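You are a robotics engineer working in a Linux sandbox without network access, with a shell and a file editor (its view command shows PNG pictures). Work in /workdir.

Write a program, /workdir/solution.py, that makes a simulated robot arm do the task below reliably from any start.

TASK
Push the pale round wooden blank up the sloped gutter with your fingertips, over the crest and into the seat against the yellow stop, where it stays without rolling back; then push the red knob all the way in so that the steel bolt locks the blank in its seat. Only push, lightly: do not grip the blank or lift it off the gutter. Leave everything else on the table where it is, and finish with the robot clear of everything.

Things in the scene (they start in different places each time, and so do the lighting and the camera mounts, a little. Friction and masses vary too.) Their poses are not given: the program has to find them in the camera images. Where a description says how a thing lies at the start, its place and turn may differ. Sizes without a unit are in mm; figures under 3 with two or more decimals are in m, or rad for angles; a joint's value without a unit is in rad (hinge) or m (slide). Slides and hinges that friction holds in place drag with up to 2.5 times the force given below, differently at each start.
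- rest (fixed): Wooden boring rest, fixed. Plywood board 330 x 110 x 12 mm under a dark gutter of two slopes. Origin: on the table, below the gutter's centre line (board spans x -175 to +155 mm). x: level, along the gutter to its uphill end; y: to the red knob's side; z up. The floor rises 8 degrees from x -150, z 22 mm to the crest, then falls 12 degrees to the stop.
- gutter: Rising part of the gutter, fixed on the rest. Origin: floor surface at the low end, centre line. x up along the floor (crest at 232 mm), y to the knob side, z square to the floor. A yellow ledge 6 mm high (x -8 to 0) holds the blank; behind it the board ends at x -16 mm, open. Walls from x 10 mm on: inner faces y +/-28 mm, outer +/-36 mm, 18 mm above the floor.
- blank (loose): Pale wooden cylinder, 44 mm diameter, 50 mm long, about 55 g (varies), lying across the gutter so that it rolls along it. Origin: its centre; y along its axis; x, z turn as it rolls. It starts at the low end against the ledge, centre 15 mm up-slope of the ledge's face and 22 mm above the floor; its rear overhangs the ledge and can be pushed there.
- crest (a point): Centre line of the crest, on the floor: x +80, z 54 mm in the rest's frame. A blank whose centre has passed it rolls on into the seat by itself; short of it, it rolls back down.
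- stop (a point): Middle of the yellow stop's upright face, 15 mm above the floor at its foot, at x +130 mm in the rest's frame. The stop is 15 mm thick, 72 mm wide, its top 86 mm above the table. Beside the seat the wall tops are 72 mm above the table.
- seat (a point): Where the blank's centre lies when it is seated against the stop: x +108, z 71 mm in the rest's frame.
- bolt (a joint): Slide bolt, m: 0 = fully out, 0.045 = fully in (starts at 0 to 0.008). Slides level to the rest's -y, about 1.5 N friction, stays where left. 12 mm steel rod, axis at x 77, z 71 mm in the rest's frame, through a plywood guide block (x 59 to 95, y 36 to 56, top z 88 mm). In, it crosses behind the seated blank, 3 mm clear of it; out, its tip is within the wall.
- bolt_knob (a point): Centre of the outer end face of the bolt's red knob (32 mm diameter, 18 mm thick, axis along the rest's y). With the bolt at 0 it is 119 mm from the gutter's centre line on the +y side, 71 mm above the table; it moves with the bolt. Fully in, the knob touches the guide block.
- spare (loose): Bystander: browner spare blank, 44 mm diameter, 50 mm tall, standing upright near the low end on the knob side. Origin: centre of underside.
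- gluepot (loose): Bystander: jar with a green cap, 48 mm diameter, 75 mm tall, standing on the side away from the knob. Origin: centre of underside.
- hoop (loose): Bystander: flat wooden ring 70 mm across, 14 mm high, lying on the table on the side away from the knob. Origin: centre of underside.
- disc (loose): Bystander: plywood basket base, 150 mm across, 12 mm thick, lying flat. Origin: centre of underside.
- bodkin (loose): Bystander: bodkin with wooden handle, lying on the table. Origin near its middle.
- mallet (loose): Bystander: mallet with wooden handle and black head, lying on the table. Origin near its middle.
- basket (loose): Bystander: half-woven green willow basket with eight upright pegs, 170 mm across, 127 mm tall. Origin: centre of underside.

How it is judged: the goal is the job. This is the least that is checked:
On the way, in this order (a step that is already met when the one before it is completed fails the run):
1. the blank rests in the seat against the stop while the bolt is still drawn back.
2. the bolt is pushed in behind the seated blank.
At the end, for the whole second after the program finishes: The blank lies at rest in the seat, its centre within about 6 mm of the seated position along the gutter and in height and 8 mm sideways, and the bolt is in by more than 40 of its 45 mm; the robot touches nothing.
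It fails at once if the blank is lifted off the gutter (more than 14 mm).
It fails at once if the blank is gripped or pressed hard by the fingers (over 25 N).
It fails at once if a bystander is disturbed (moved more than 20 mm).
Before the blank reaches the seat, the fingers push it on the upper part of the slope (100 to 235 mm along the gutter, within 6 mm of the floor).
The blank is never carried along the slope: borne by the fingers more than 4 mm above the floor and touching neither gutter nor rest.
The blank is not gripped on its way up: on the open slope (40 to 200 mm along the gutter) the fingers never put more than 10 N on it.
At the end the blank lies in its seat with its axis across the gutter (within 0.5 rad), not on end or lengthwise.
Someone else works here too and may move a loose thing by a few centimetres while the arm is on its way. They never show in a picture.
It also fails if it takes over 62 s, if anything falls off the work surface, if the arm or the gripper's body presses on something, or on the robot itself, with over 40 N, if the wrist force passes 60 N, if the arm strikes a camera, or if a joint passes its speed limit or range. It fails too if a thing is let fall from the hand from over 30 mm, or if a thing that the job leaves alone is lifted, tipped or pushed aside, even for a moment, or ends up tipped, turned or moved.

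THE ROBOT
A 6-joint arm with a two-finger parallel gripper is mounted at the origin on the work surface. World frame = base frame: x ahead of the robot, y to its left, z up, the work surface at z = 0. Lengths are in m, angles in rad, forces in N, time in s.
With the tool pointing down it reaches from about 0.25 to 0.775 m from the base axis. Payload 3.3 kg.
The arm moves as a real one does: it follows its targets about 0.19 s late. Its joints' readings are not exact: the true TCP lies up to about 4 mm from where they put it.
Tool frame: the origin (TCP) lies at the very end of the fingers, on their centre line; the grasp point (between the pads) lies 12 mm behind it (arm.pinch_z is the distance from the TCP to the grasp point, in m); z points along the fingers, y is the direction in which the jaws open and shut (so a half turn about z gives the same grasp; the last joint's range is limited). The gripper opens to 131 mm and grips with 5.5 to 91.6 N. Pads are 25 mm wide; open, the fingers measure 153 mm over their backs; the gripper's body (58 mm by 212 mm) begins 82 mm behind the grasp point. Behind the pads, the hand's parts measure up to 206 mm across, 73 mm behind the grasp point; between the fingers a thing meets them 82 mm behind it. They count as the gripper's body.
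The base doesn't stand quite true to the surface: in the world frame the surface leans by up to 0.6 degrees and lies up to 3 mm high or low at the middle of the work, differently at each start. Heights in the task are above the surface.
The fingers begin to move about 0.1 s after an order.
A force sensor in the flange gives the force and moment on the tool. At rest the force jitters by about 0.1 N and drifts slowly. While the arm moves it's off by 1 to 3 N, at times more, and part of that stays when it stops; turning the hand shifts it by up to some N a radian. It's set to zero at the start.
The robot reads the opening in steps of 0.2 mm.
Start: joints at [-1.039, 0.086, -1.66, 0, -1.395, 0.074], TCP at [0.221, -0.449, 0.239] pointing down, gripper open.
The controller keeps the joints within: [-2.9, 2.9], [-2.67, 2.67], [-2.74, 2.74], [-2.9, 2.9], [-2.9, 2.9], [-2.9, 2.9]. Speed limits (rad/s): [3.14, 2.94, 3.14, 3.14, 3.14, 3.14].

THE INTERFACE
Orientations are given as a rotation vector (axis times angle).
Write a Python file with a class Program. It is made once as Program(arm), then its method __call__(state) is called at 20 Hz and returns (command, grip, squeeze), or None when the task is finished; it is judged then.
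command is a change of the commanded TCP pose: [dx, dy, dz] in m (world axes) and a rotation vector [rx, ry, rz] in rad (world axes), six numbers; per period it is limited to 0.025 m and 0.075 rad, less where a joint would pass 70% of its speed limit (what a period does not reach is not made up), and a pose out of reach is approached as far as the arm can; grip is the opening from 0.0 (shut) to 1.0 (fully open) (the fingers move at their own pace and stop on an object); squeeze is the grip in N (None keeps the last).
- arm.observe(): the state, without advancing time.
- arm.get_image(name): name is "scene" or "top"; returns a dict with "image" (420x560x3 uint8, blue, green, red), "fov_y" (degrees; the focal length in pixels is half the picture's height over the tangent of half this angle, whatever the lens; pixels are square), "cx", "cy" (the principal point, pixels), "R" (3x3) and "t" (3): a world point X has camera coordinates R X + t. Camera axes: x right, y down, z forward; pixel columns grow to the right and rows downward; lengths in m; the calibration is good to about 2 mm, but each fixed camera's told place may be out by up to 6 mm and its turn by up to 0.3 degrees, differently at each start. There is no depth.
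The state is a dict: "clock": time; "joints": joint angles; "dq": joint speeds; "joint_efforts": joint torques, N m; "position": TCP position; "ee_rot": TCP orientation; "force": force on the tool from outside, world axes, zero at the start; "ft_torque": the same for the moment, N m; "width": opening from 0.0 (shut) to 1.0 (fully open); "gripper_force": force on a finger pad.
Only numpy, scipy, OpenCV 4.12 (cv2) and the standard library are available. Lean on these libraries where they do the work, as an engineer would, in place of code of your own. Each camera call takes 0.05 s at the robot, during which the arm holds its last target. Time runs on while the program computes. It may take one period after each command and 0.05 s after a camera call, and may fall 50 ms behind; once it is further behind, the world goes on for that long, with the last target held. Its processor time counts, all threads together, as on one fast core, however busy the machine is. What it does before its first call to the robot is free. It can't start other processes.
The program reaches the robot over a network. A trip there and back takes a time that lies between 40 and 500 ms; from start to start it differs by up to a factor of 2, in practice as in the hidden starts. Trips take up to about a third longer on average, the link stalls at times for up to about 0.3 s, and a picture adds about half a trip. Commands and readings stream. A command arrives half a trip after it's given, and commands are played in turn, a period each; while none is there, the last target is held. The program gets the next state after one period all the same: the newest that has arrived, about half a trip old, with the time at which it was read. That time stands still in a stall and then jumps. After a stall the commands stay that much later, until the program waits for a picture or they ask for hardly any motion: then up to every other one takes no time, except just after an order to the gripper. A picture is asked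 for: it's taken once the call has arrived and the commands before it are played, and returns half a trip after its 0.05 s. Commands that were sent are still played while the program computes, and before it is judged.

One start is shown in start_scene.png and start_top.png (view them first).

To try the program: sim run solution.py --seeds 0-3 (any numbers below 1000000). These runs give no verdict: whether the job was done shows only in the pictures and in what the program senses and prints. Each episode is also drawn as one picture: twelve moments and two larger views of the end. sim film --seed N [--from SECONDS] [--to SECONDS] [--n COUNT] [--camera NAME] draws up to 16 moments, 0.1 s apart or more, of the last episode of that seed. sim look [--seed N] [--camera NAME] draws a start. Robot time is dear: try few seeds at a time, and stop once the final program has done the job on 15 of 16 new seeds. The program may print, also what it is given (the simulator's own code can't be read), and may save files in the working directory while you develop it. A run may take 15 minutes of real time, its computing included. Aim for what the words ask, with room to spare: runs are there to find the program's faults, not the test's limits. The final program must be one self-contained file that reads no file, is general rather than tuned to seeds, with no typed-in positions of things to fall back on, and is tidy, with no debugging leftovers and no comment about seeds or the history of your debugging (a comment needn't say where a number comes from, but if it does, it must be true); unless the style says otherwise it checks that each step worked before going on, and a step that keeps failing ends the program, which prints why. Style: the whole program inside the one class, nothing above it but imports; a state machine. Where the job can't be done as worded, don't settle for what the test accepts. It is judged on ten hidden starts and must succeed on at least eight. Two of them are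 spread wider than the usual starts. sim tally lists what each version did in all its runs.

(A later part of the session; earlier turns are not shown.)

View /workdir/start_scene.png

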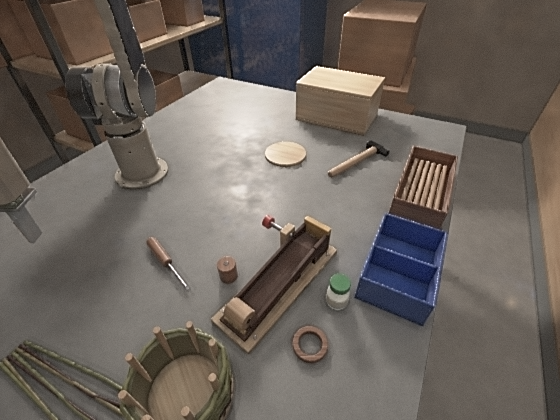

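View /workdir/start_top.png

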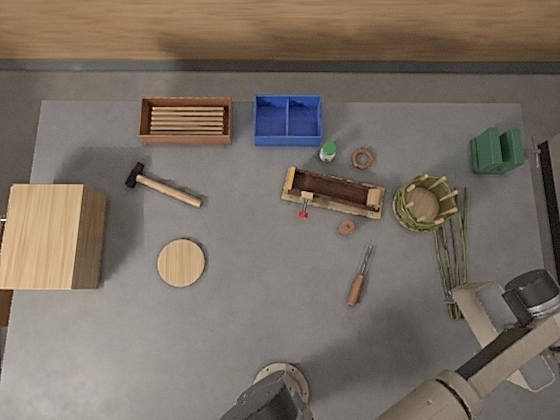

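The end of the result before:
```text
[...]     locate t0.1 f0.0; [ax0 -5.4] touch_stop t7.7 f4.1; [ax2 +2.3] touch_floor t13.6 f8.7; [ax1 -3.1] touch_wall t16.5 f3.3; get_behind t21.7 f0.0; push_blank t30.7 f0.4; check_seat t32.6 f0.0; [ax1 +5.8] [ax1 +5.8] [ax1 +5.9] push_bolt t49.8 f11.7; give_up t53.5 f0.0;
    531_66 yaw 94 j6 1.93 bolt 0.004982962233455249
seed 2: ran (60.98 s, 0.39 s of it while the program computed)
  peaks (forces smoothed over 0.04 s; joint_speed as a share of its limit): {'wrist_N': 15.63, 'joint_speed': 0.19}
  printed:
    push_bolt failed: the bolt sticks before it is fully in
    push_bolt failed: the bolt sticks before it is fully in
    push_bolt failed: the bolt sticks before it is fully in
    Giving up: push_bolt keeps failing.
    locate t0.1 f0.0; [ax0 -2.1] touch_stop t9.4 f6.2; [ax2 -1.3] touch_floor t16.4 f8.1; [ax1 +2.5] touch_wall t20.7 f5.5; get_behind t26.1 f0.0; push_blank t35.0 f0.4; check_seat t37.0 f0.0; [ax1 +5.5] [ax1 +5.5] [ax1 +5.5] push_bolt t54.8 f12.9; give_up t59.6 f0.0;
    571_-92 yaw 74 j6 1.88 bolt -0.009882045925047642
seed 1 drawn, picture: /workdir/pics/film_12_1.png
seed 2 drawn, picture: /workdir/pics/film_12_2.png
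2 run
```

View /workdir/pics/film_12_2.png

```bash
cd /workdir; cat > tr.py <<'E'
import pickle,sys,numpy as np
np.set_printoptions(suppress=True,linewidth=200)
sh,seen,tr=pickle.load(open('data/r_%s.pkl'%sys.argv[1],'rb'))
u=np.array([1000]*3+[57.3]*2)
for t in [t for t in tr if float(sys.argv[2])<t[1]<float(sys.argv[3])][::int(sys.argv[4])]: print(t[0],round(t[1],2),np.round(t[2]*u,1),np.round(t[3]*u,1),np.round(t[4],1),round(2*t[5],2),round(t[6]*131,1))
E
python3 tr.py 571_-92 3 44 6
```

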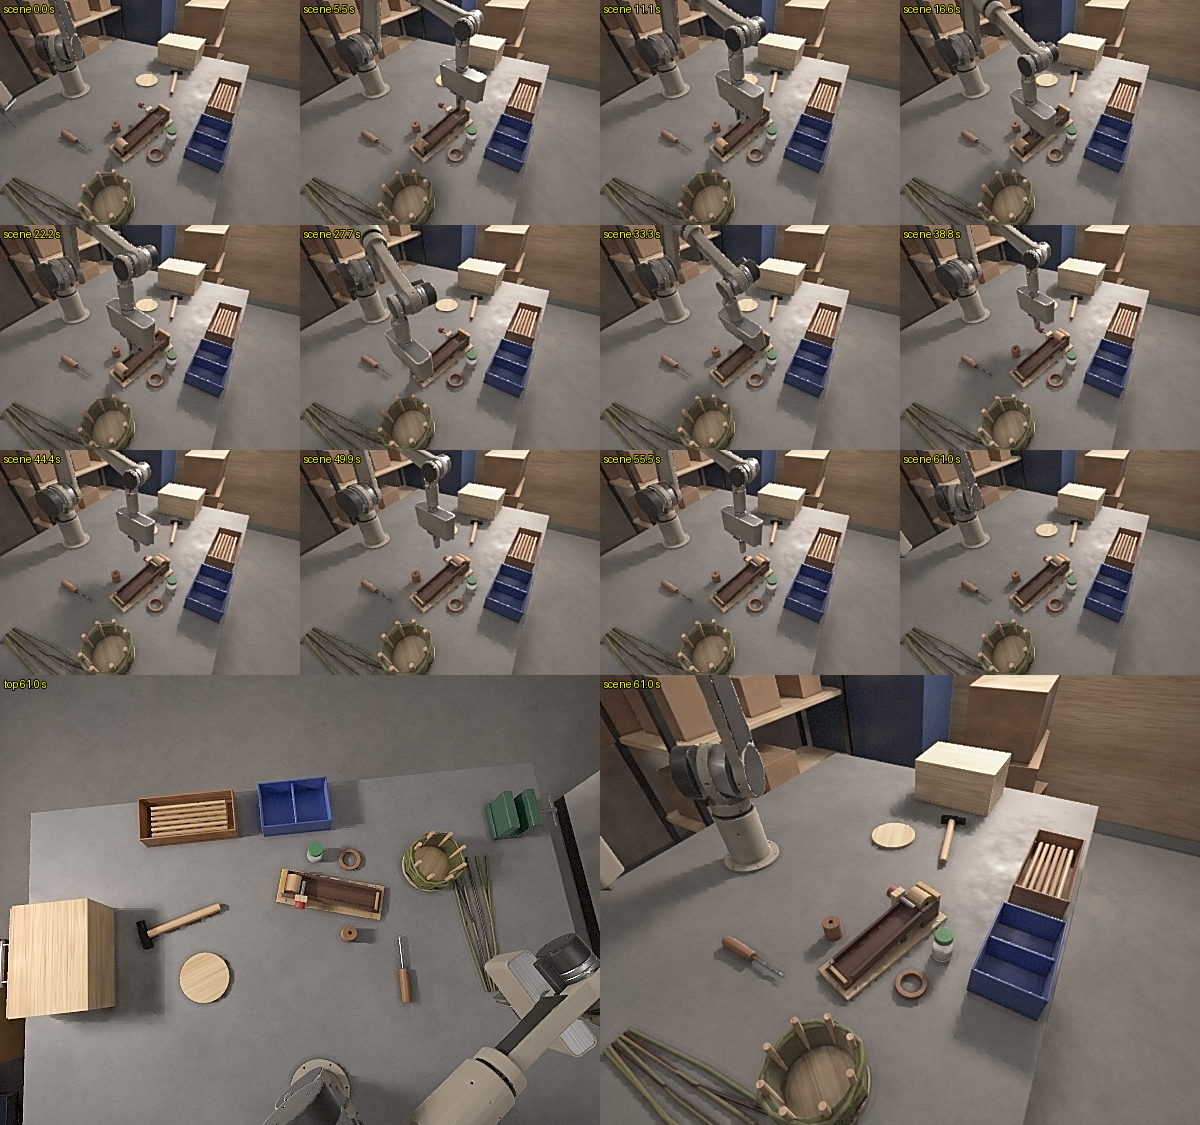

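```text
touch_stop 3.05 [-33.4  60.2 186.9 -34.4   0. ] [-103.9   93.3  196.8  -52.1    0. ] [-0.   0.8  0.3] 0.0 17.9
touch_stop 3.35 [ 25.1  34.3 179.6 -19.6   0. ] [-35.7  63.2 188.5 -34.8   0. ] [0.9 0.1 1. ] 0.0 17.9
touch_stop 3.65 [ 69.1  14.8 174.2  -8.5   0. ] [ 22.8  37.3 181.3 -20.    0. ] [ 0.6  1.9 -0.4] 0.0 17.9
touch_stop 3.95 [ 95.5   3.1 170.9  -1.8   0. ] [ 67.7  16.1 175.8  -8.8   0.1] [2.3 1.8 0.5] 0.0 17.9
touch_stop 4.26 [102.5   0.  170.   -0.    0. ] [ 94.2   3.9 172.2  -2.1   0.1] [1.9 1.3 0.1] 0.0 17.9
touch_stop 4.55 [102.5   0.  165.2   0.    0. ] [101.6   0.2 170.5  -0.2   0. ] [2.1 2.7 0.7] 0.0 17.9
touch_stop 4.85 [102.5   0.  120.4   0.    0. ] [102.7  -1.8 165.2  -0.    0.1] [2.4 2.3 0.9] 0.0 17.9
touch_stop 5.15 [102.5   0.  108.4   0.    0. ] [101.9   0.5 122.3   0.   -0. ] [ 0.6  3.1 -1. ] 0.0 17.9
touch_stop 5.45 [102.5   0.   97.1   0.    0. ] [102.4  -0.6 109.5   0.    0. ] [1.5 3.3 0.4] 0.0 17.9
touch_stop 5.75 [102.5   0.   82.3   0.    0. ] [102.3  -0.3  97.1   0.    0. ] [1.1 2.6 0.2] 0.0 17.9
touch_stop 6.05 [102.5   0.   74.2   0.    0. ] [102.2  -0.1  83.    0.    0. ] [1.8 3.9 0.7] 0.0 17.9
touch_stop 6.35 [102.8   0.   74.    0.    0. ] [102.2  -0.1  75.3   0.    0. ] [ 1.4  2.1 -0. ] 0.0 17.9
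touch_stop 6.65 [104.6   0.   74.    0.    0. ] [102.6  -0.1  74.6   0.    0. ] [ 1.2  2.8 -0.2] 0.0 17.9
touch_stop 6.95 [106.1   0.   74.    0.    0. ] [104.1   0.6  73.7   0.    0. ] [1.7 2.5 0. ] 0.0 17.9
touch_stop 7.25 [107.5   0.   74.    0.    0. ] [105.5   1.2  73.2   0.   -0. ] [1.1 3.8 0.4] 0.0 17.9
touch_stop 7.56 [109.3   0.   74.    0.    0. ] [107.4  -0.2  74.2  -0.    0.1] [1.3 3.4 0.1] 0.0 17.9
touch_stop 7.86 [111.1   0.   74.    0.    0. ] [109.3  -0.6  74.4  -0.    0.1] [ 1.   3.5 -0.3] 0.0 17.9
touch_stop 8.15 [112.9   0.   74.    0.    0. ] [111.   -0.4  74.4  -0.    0.1] [1.2 2.7 0.4] 0.0 17.9
touch_stop 8.45 [114.7   0.   74.    0.    0. ] [112.8  -0.2  74.4  -0.    0. ] [ 1.2  2.1 -0.3] 0.0 17.9
touch_stop 8.75 [116.5   0.   74.    0.    0. ] [114.5  -0.1  74.4  -0.    0. ] [ 0.9  2.5 -0.7] 0.0 17.9
touch_stop 9.05 [109.6   0.   74.    0.    0. ] [115.5  -0.1  74.4  -0.1   0. ] [-4.9  1.2  1. ] 5.98 17.9
touch_stop 9.35 [109.6   0.   74.    0.    0. ] [113.4  -0.3  74.1   0.2   0. ] [2.1 2.3 0.6] 0.0 17.9
touch_floor 9.65 [111.7   0.   84.5   0.    0. ] [111.9   0.7  74.    0.   -0. ] [1.3 2.6 0.6] 0.0 17.9
touch_floor 9.95 [111.7   0.  109.3   0.    0. ] [110.8   2.   83.6  -0.   -0. ] [ 1.2  3.  -0.8] 0.0 17.9
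touch_floor 10.25 [ 95.3   0.  110.    0.    0. ] [111.6  -0.7 108.1   0.    0.1] [ 0.9  2.8 -0.3] 0.0 17.9
touch_floor 10.55 [ 41.9   0.  110.    0.    0. ] [ 92.7  -1.5 111.8   0.1   0.1] [ 2.8  2.5 -0.6] 0.0 17.9
touch_floor 10.85 [-20.2   0.  110.    0.    0. ] [ 41.    0.3 110.8  -0.    0. ] [1.  3.2 0.3] 0.0 17.9
touch_floor 11.15 [-57.3   0.  110.    0.    0. ] [-19.3   0.4 111.   -0.1   0. ] [ 2.3  3.5 -0.4] 0.0 17.9
touch_floor 11.45 [-60.    0.  106.9   0.    0. ] [-55.4  -0.  110.5  -0.1   0. ] [1.  3.2 0.3] 0.0 17.9
touch_floor 11.75 [-60.    0.   92.3   0.    0. ] [-59.4  -0.8 108.7   0.    0. ] [2.1 2.2 1. ] 0.0 17.9
touch_floor 12.06 [-60.    0.   71.7   0.    0. ] [-60.   -0.4  92.8   0.    0. ] [ 1.5  2.9 -0.3] 0.0 17.9
touch_floor 12.35 [-60.    0.   54.2   0.    0. ] [-60.2  -0.1  71.8   0.    0. ] [1.7 2.4 0.6] 0.0 17.9
touch_floor 12.65 [-60.    0.   47.4  -0.    0. ] [-60.2  -0.   55.3   0.    0. ] [0.9 3.  0.7] 0.0 17.9
touch_floor 12.95 [-60.    0.   46.8  -0.    0. ] [-60.2  -0.1  48.5   0.    0. ] [1.  2.8 0.4] 0.0 17.9
touch_floor 13.25 [-60.    0.   45.4  -0.    0. ] [-60.2  -0.3  47.4   0.    0. ] [1.5 3.5 0.8] 0.0 17.9
touch_floor 13.55 [-60.    0.   43.9  -0.    0. ] [-60.2  -0.2  45.9   0.    0. ] [1.2 3.5 0.4] 0.0 17.9
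touch_floor 13.85 [-60.    0.   42.3  -0.    0. ] [-60.2  -0.1  44.3   0.    0. ] [ 1.2  2.2 -0.2] 0.0 17.9
touch_floor 14.15 [-60.    0.   40.8  -0.    0. ] [-60.2  -0.1  42.8   0.    0. ] [ 1.9  2.3 -0. ] 0.0 17.9
touch_floor 14.45 [-60.    0.   39.2  -0.    0. ] [-60.2  -0.1  41.2   0.    0. ] [1.9 2.6 0.1] 0.0 17.9
touch_floor 14.75 [-60.    0.   37.7  -0.    0. ] [-60.2  -0.1  39.7   0.    0. ] [1.9 2.2 0. ] 0.0 17.9
touch_floor 15.05 [-60.    0.   36.1  -0.    0. ] [-60.2  -0.1  38.1   0.    0. ] [2.1 3.1 0.3] 0.0 17.9
touch_floor 15.35 [-60.    0.   34.6  -0.    0. ] [-60.2  -0.1  36.6   0.    0. ] [2.1 3.4 0.2] 0.0 17.9
touch_floor 15.66 [-60.    0.   35.7   0.    0. ] [-60.2  -0.2  35.1   0.    0. ] [2.4 4.8 6.9] 5.95 17.9
touch_floor 15.96 [-60.    0.   40.7   0.    0. ] [-60.2  -0.2  35.    0.    0. ] [2.4 2.1 4.3] 3.27 17.9
touch_floor 16.25 [-60.    0.   40.7   0.    0. ] [-60.4   1.7  37.6   0.    0. ] [ 1.4  2.3 -0.2] 0.0 17.9
touch_wall 16.55 [-60.    0.   42.6  -0.    0. ] [-60.2   0.3  41.8   0.    0. ] [ 1.7  2.2 -0.3] 0.0 17.9
touch_wall 16.79 [-60.    1.8  42.6   0.    0. ] [-60.2  -0.1  42.9   0.    0. ] [ 1.1  2.8 -0.8] 0.0 17.9
touch_wall 17.15 [-60.    1.9  42.6   0.    0. ] [-60.2  -0.7  44.7   0.    0. ] [ 1.4  3.4 -0.9] 0.0 17.9
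touch_wall 17.45 [-60.    3.4  42.6   0.    0. ] [-60.4   1.8  43.4   0.    0. ] [ 1.8  2.7 -0.9] 0.0 17.9
touch_wall 17.75 [-60.    5.2  42.6   0.    0. ] [-60.5   4.   43.2  -0.    0. ] [ 1.6  2.8 -0.9] 0.0 17.9
touch_wall 18.05 [-60.    7.   42.6   0.    0. ] [-60.6   5.2  43.1  -0.    0. ] [1.5 2.3 0.2] 0.0 17.9
touch_wall 18.35 [-60.    8.8  42.6   0.    0. ] [-60.8   6.8  43.1  -0.1   0. ] [2.1 2.3 0.5] 0.0 17.9
touch_wall 18.65 [-60.   10.6  42.6   0.    0. ] [-60.9   8.6  43.1  -0.1   0. ] [1.9 2.7 0.1] 0.0 17.9
touch_wall 18.95 [-60.   12.4  42.6   0.    0. ] [-60.6  10.4  43.1  -0.    0. ] [ 2.5  2.8 -0.2] 0.0 17.9
touch_wall 19.25 [-60.   13.4  42.6   0.    0. ] [-60.2  12.   43.1   0.    0. ] [ 2.1  3.  -0.2] 0.0 17.9
touch_wall 19.55 [-60.   14.8  42.6   0.    0. ] [-60.2  12.8  43.1   0.    0. ] [ 1.9  2.8 -0.5] 0.0 17.9
touch_wall 19.85 [-60.   16.2  42.6   0.    0. ] [-60.2  14.2  43.1   0.    0. ] [ 1.4  2.8 -0.3] 0.0 17.9
touch_wall 20.15 [-60.   14.9  42.6   0.    0. ] [-60.2  15.5  43.1   0.    0. ] [ 1.3  0.9 -2.3] 1.77 17.9
touch_wall 20.45 [-60.    9.9  42.6   0.    0. ] [-60.2  15.6  43.2  -0.    0. ] [ 0.9 -0.  -4.3] 3.18 17.9
get_behind 20.76 [-60.    7.5  43.2   0.    0. ] [-59.7   7.7  43.9  -0.    0. ] [1.8 3.2 0. ] 0.0 17.9
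get_behind 21.05 [-60.    7.5  67.1   0.    0. ] [-59.7   8.1  43.9   0.    0. ] [ 2.7  3.3 -0.8] 0.0 17.9
get_behind 21.35 [-60.    7.5 101.2   0.    0. ] [-59.7   7.9  66.8   0.    0. ] [ 1.7  3.  -0.2] 0.0 17.9
get_behind 21.66 [-60.    3.7 110.    0.    0. ] [-59.6   6.8 100.5   0.1   0. ] [1.5 3.4 1.1] 0.0 17.9
get_behind 22.11 [-66.3   0.  110.    0.   -0.3] [-59.8  -0.2 112.    0.    0. ] [1.6 2.6 0.2] 0.0 17.9
get_behind 22.4 [-95.8   0.  110.    0.   -1.8] [-67.6  -0.  110.6  -0.   -0.3] [1.1 2.5 0.9] 0.0 17.9
get_behind 22.7 [-136.3    0.   110.     0.    -3.9] [-97.6  -0.6 111.5  -0.   -1.8] [2.5 2.7 1.4] 0.0 17.9
get_behind 23.0 [-168.9    0.   110.     0.    -5.5] [-137.1   -0.9  111.4   -0.    -3.9] [0.7 3.8 0.4] 0.0 17.9
get_behind 23.3 [-178.6    0.   110.    -0.    -6. ] [-168.2    0.2  110.2   -0.    -5.4] [ 1.8  3.6 -0.1] 0.0 17.9
get_behind 23.6 [-178.6    0.   109.7    0.    -6. ] [-177.9    0.7  109.7    0.    -5.9] [1.5 3.1 0.3] 0.0 17.9
get_behind 23.9 [-178.6    0.   105.4    0.    -6. ] [-178.6    0.4  109.5    0.    -6. ] [1.7 3.3 1. ] 0.0 17.9
get_behind 24.2 [-178.6    0.    96.4    0.    -6. ] [-178.9   -1.7  106.9    0.1   -6. ] [1.5 2.3 1. ] 0.0 17.9
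get_behind 24.5 [-178.6    0.    84.2    0.    -6. ] [-178.8   -0.5   97.1    0.    -6. ] [1.2 2.7 0.3] 0.0 17.9
get_behind 24.8 [-178.6    0.    70.5    0.    -6. ] [-178.8   -0.2   85.1    0.    -6. ] [ 1.6  3.  -0.3] 0.0 17.9
get_behind 25.1 [-178.6    0.    57.3    0.    -6. ] [-178.8   -0.1   71.5    0.    -6. ] [1.6 2.7 0. ] 0.0 17.9
get_behind 25.4 [-178.6    0.    46.6    0.    -6. ] [-178.8   -0.1   58.3    0.    -6. ] [ 1.7  3.1 -0.1] 0.0 17.9
get_behind 25.7 [-178.6    0.    39.8    0.    -6. ] [-178.8   -0.1   47.5    0.    -6. ] [1.1 3.2 0.4] 0.0 17.9
get_behind 26.0 [-178.6    0.    38.    -0.    -6. ] [-178.8   -0.1   40.7    0.    -6. ] [1.9 2.3 0.5] 0.0 17.9
push_blank 26.3 [-178.4    0.    37.9    0.    -5.8] [-178.8   -0.2   38.6    0.    -6. ] [1.1 2.6 0.2] 0.0 17.9
push_blank 26.6 [-177.2    0.    37.8    0.    -5. ] [-179.6    0.    38.4    0.1   -6. ] [ 0.4  2.9 -0.3] 0.0 17.9
push_blank 26.9 [-175.     0.    37.4    0.    -3.5] [-177.5    1.3   36.7    0.    -5. ] [0.8 3.1 0.2] 0.0 17.9
push_blank 27.21 [-171.7    0.    37.     0.    -1.4] [-175.2   -0.2   37.6    0.    -3.5] [ 1.6  2.4 -0.6] 0.0 17.9
push_blank 27.5 [-167.     0.    36.6    0.     0.8] [-172.    -0.1   37.3    0.    -1.4] [0.8 2.4 0.3] 0.26 17.9
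push_blank 27.8 [-160.6    0.    36.5    0.     2.7] [-167.5   -0.1   37.    -0.     0.7] [0.9 2.2 0.1] 0.33 17.9
push_blank 28.1 [-153.2    0.    36.3    0.     4.9] [-161.    -0.1   36.9    0.     2.6] [1.  2.9 0.5] 0.32 17.9
push_blank 28.36 [-144.7    0.    36.1    0.     7.4] [-153.4   -0.1   36.7   -0.     4.9] [0.6 2.7 1.1] 0.31 17.9
push_blank 28.71 [-135.2    0.    36.7    0.     9.7] [-146.1   -0.1   36.5    0.     7.1] [0.2 1.4 0.2] 0.3 17.9
push_blank 29.0 [-124.9    0.    37.7    0.    12. ] [-137.4   -0.1   36.9   -0.     9.2] [0.8 2.6 0.6] 0.28 17.9
push_blank 29.3 [-113.8    0.    38.7    0.    14.5] [-127.2   -0.1   37.9   -0.    11.6] [ 0.1  2.8 -0.4] 0.27 17.9
push_blank 29.6 [-102.    0.   40.    0.   16.] [-116.3   -0.1   38.8   -0.    14. ] [0.4 2.7 0.5] 0.26 17.9
push_blank 29.9 [-89.4   0.   41.8   0.   16. ] [-106.9   -0.3   39.7   -0.2   15.8] [-0.5  4.1 -0.2] 0.27 17.9
push_blank 30.2 [-76.6   0.   43.6   0.   16. ] [-93.    0.   41.1  -0.   16.1] [1.1 3.3 0.3] 0.24 17.9
push_blank 30.5 [-63.5   0.   45.4   0.   16. ] [-79.3   0.1  43.7   0.   16.1] [ 0.4  3.3 -0. ] 0.25 17.9
push_blank 30.8 [-50.5   0.   47.2   0.   16. ] [-66.4  -0.1  45.5   0.   16. ] [0.4 2.7 0.2] 0.25 17.9
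push_blank 31.1 [-37.5   0.   49.1   0.   16. ] [-53.3  -0.1  47.3  -0.   16. ] [0.2 2.9 0.2] 0.25 17.9
push_blank 31.4 [-24.8   0.   50.8   0.   16. ] [-40.3  -0.1  49.1  -0.   16. ] [1.3 3.  0.4] 0.25 17.9
push_blank 31.7 [-12.5   0.   52.6   0.   16. ] [-27.6  -0.1  50.9  -0.   16. ] [0.7 2.9 0.8] 0.25 17.9
push_blank 32.0 [-0.7  0.  54.2  0.  16. ] [-15.2  -0.1  52.6  -0.   16. ] [ 0.5  3.5 -0.4] 0.25 17.9
push_blank 32.3 [10.5  0.  55.8  0.  16. ] [-3.  -0.1 54.4 -0.  16. ] [1.3 2.5 0.2] 0.25 17.9
push_blank 32.6 [20.8  0.  57.2  0.  16. ] [ 5.2 -0.1 55.5 -0.  16. ] [-0.2  2.8  0.2] 0.25 17.9
push_blank 32.9 [30.2  0.  58.6  0.  16. ] [18.3 -0.  57.3 -0.  16. ] [ 0.6  3.4 -0.3] 0.25 17.9
push_blank 33.2 [38.7  0.  59.8  0.  16. ] [27.6  0.3 58.3 -0.  16. ] [-0.   2.9 -0.2] 0.25 17.9
push_blank 33.51 [46.   0.  60.8  0.  16. ] [36.3  0.9 59.1 -0.  16. ] [0.9 3.  0.6] 0.26 17.9
push_blank 33.8 [52.2  0.  61.7  0.  16. ] [43.9  1.1 60.1 -0.  16. ] [1.  2.8 0.8] 0.24 17.9
push_blank 34.1 [57.1  0.  62.4  0.  16. ] [50.5  0.1 61.8 -0.  16. ] [1.8 2.3 0.3] 0.0 17.9
push_blank 34.4 [60.8  0.  62.9  0.  16. ] [55.8 -0.1 62.6 -0.  16.1] [1.4 2.7 0.2] 0.0 17.9
push_blank 34.7 [63.   0.  63.2  0.  16. ] [59.9 -0.1 63.2 -0.  16.1] [ 1.1  3.4 -0.7] 0.0 17.9
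push_blank 35.01 [64.   0.  63.3  0.  16. ] [62.4 -0.1 63.6 -0.  16.1] [ 0.6  3.6 -0.1] 0.0 17.9
check_seat 35.3 [64.   0.  78.4  0.  16. ] [63.8 -0.2 63.9 -0.  16.1] [ 1.2  3.  -0.6] 0.0 17.9
check_seat 35.6 [ 64.    0.  107.3   0.   16. ] [63.9 -0.9 80.6 -0.1 16.1] [ 0.8  2.6 -0.2] 0.0 17.9
check_seat 35.91 [ 64.7   7.7 110.    0.   15.1] [ 63.9  -1.1 107.   -0.   16.1] [ 1.5  2.3 -0.2] 0.0 17.9
check_seat 36.2 [ 68.2  43.6 110.    0.   10.8] [ 64.7   9.4 111.4   0.   14.8] [ 1.5  1.9 -0. ] 0.0 17.9
check_seat 36.5 [ 72.8  91.4 110.    0.    5.2] [ 68.5  47.2 110.9  -0.   10.5] [ 0.9  3.1 -0.8] 0.0 17.9
check_seat 36.8 [ 76.3 127.3 110.    0.    0.9] [ 73.   92.5 111.2   0.    5.2] [ 2.2  3.  -0.4] 0.0 17.9
push_bolt 37.24 [ 77.  135.  109.4   0.    0. ] [ 77.4 131.7 111.1   0.1   0.4] [ 2.3  2.9 -0.4] 0.0 17.9
push_bolt 37.54 [ 77.  135.  100.9   0.    0. ] [ 76.7 134.5 109.6  -0.    0.1] [1.7 3.3 0.7] 0.0 0.4
push_bolt 37.84 [ 77.  135.   86.2   0.    0. ] [ 76.8 134.7 102.4  -0.    0.1] [1.6 2.1 1.2] 0.0 0.4
push_bolt 38.15 [ 77.  135.   72.1   0.    0. ] [ 76.7 135.   85.9  -0.    0. ] [2.  2.9 0.2] 0.0 0.4
push_bolt 38.44 [ 77.  135.   65.2   0.    0. ] [ 76.8 135.   72.6  -0.    0. ] [1.1 2.5 0.3] 0.0 0.4
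push_bolt 38.74 [ 77.  133.7  65.    0.    0. ] [ 76.8 134.9  66.2  -0.    0. ] [2.  3.2 0.4] 0.0 0.4
push_bolt 39.05 [ 77.  128.8  65.    0.    0. ] [ 76.6 135.3  64.3   0.   -0. ] [ 1.5  3.3 -0.1] 0.0 0.4
push_bolt 39.34 [ 77.  121.1  65.    0.    0. ] [ 78.2 129.1  65.    0.2   0. ] [0.7 3.1 0.1] 0.0 0.4
push_bolt 39.64 [ 77.  111.8  65.    0.    0. ] [ 77.4 120.7  65.2   0.    0.1] [ 3.   4.7 -0.4] 1.71 0.4
push_bolt 39.94 [ 77.  102.4  65.    0.    0. ] [ 76.9 111.7  65.4   0.    0. ] [ 3.3  5.9 -0.2] 1.71 0.4
push_bolt 40.24 [77.  94.3 65.   0.   0. ] [ 76.8 102.1  65.4  -0.    0. ] [3.2 4.7 0. ] 1.69 0.4
push_bolt 40.54 [77.  88.9 65.   0.   0. ] [76.8 94.4 65.4 -0.   0. ] [ 3.2  5.7 -0.8] 1.68 0.4
push_bolt 40.85 [77. 87. 65. -0.  0.] [76.8 89.2 65.4 -0.   0. ] [ 3.5  5.1 -0.6] 1.65 0.4
push_bolt 41.14 [77.  85.5 65.  -0.   0. ] [76.8 87.  65.4 -0.   0. ] [ 3.3  4.8 -0.5] 1.63 0.4
push_bolt 41.44 [77.  83.7 65.  -0.   0. ] [76.8 85.6 65.4  0.   0. ] [4.4 7.6 1.3] 4.35 0.4
push_bolt 41.74 [77.  90.3 65.   0.   0. ] [76.8 85.5 65.4  0.1 -0. ] [ 6.5 15.7  7.2] 12.87 0.4
push_bolt 42.04 [77.  90.3 65.   0.   0. ] [75.8 87.2 65.  -0.  -0.1] [2.  3.2 0.1] 0.0 0.4
push_bolt 42.34 [77.  90.3 65.   0.   0. ] [75.3 89.4 65.4 -0.1 -0. ] [1.4 3.1 0.7] 0.0 0.4
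push_bolt 42.64 [77.  90.3 87.5  0.   0. ] [76.5 89.9 65.8 -0.   0. ] [ 0.7  2.  -0.4] 0.0 0.4
push_bolt 42.94 [ 77.   90.3 110.    0.    0. ] [76.3 91.3 85.1  0.  -0. ] [ 1.2  1.5 -0.4] 0.0 0.4
push_bolt 43.24 [ 77.  123.8 110.    0.    0. ] [ 77.1  90.1 108.9  -0.    0.1] [ 1.5  1.4 -0.2] 0.0 0.4
push_bolt 43.54 [ 77.  135.  108.6   0.    0. ] [ 76.4 121.4 111.    0.   -0.1] [1.9 4.  0.9] 0.0 0.4
push_bolt 43.84 [ 77.  135.   98.8   0.    0. ] [ 76.9 133.7 109.8   0.    0. ] [1.9 2.5 0.3] 0.0 0.4
```

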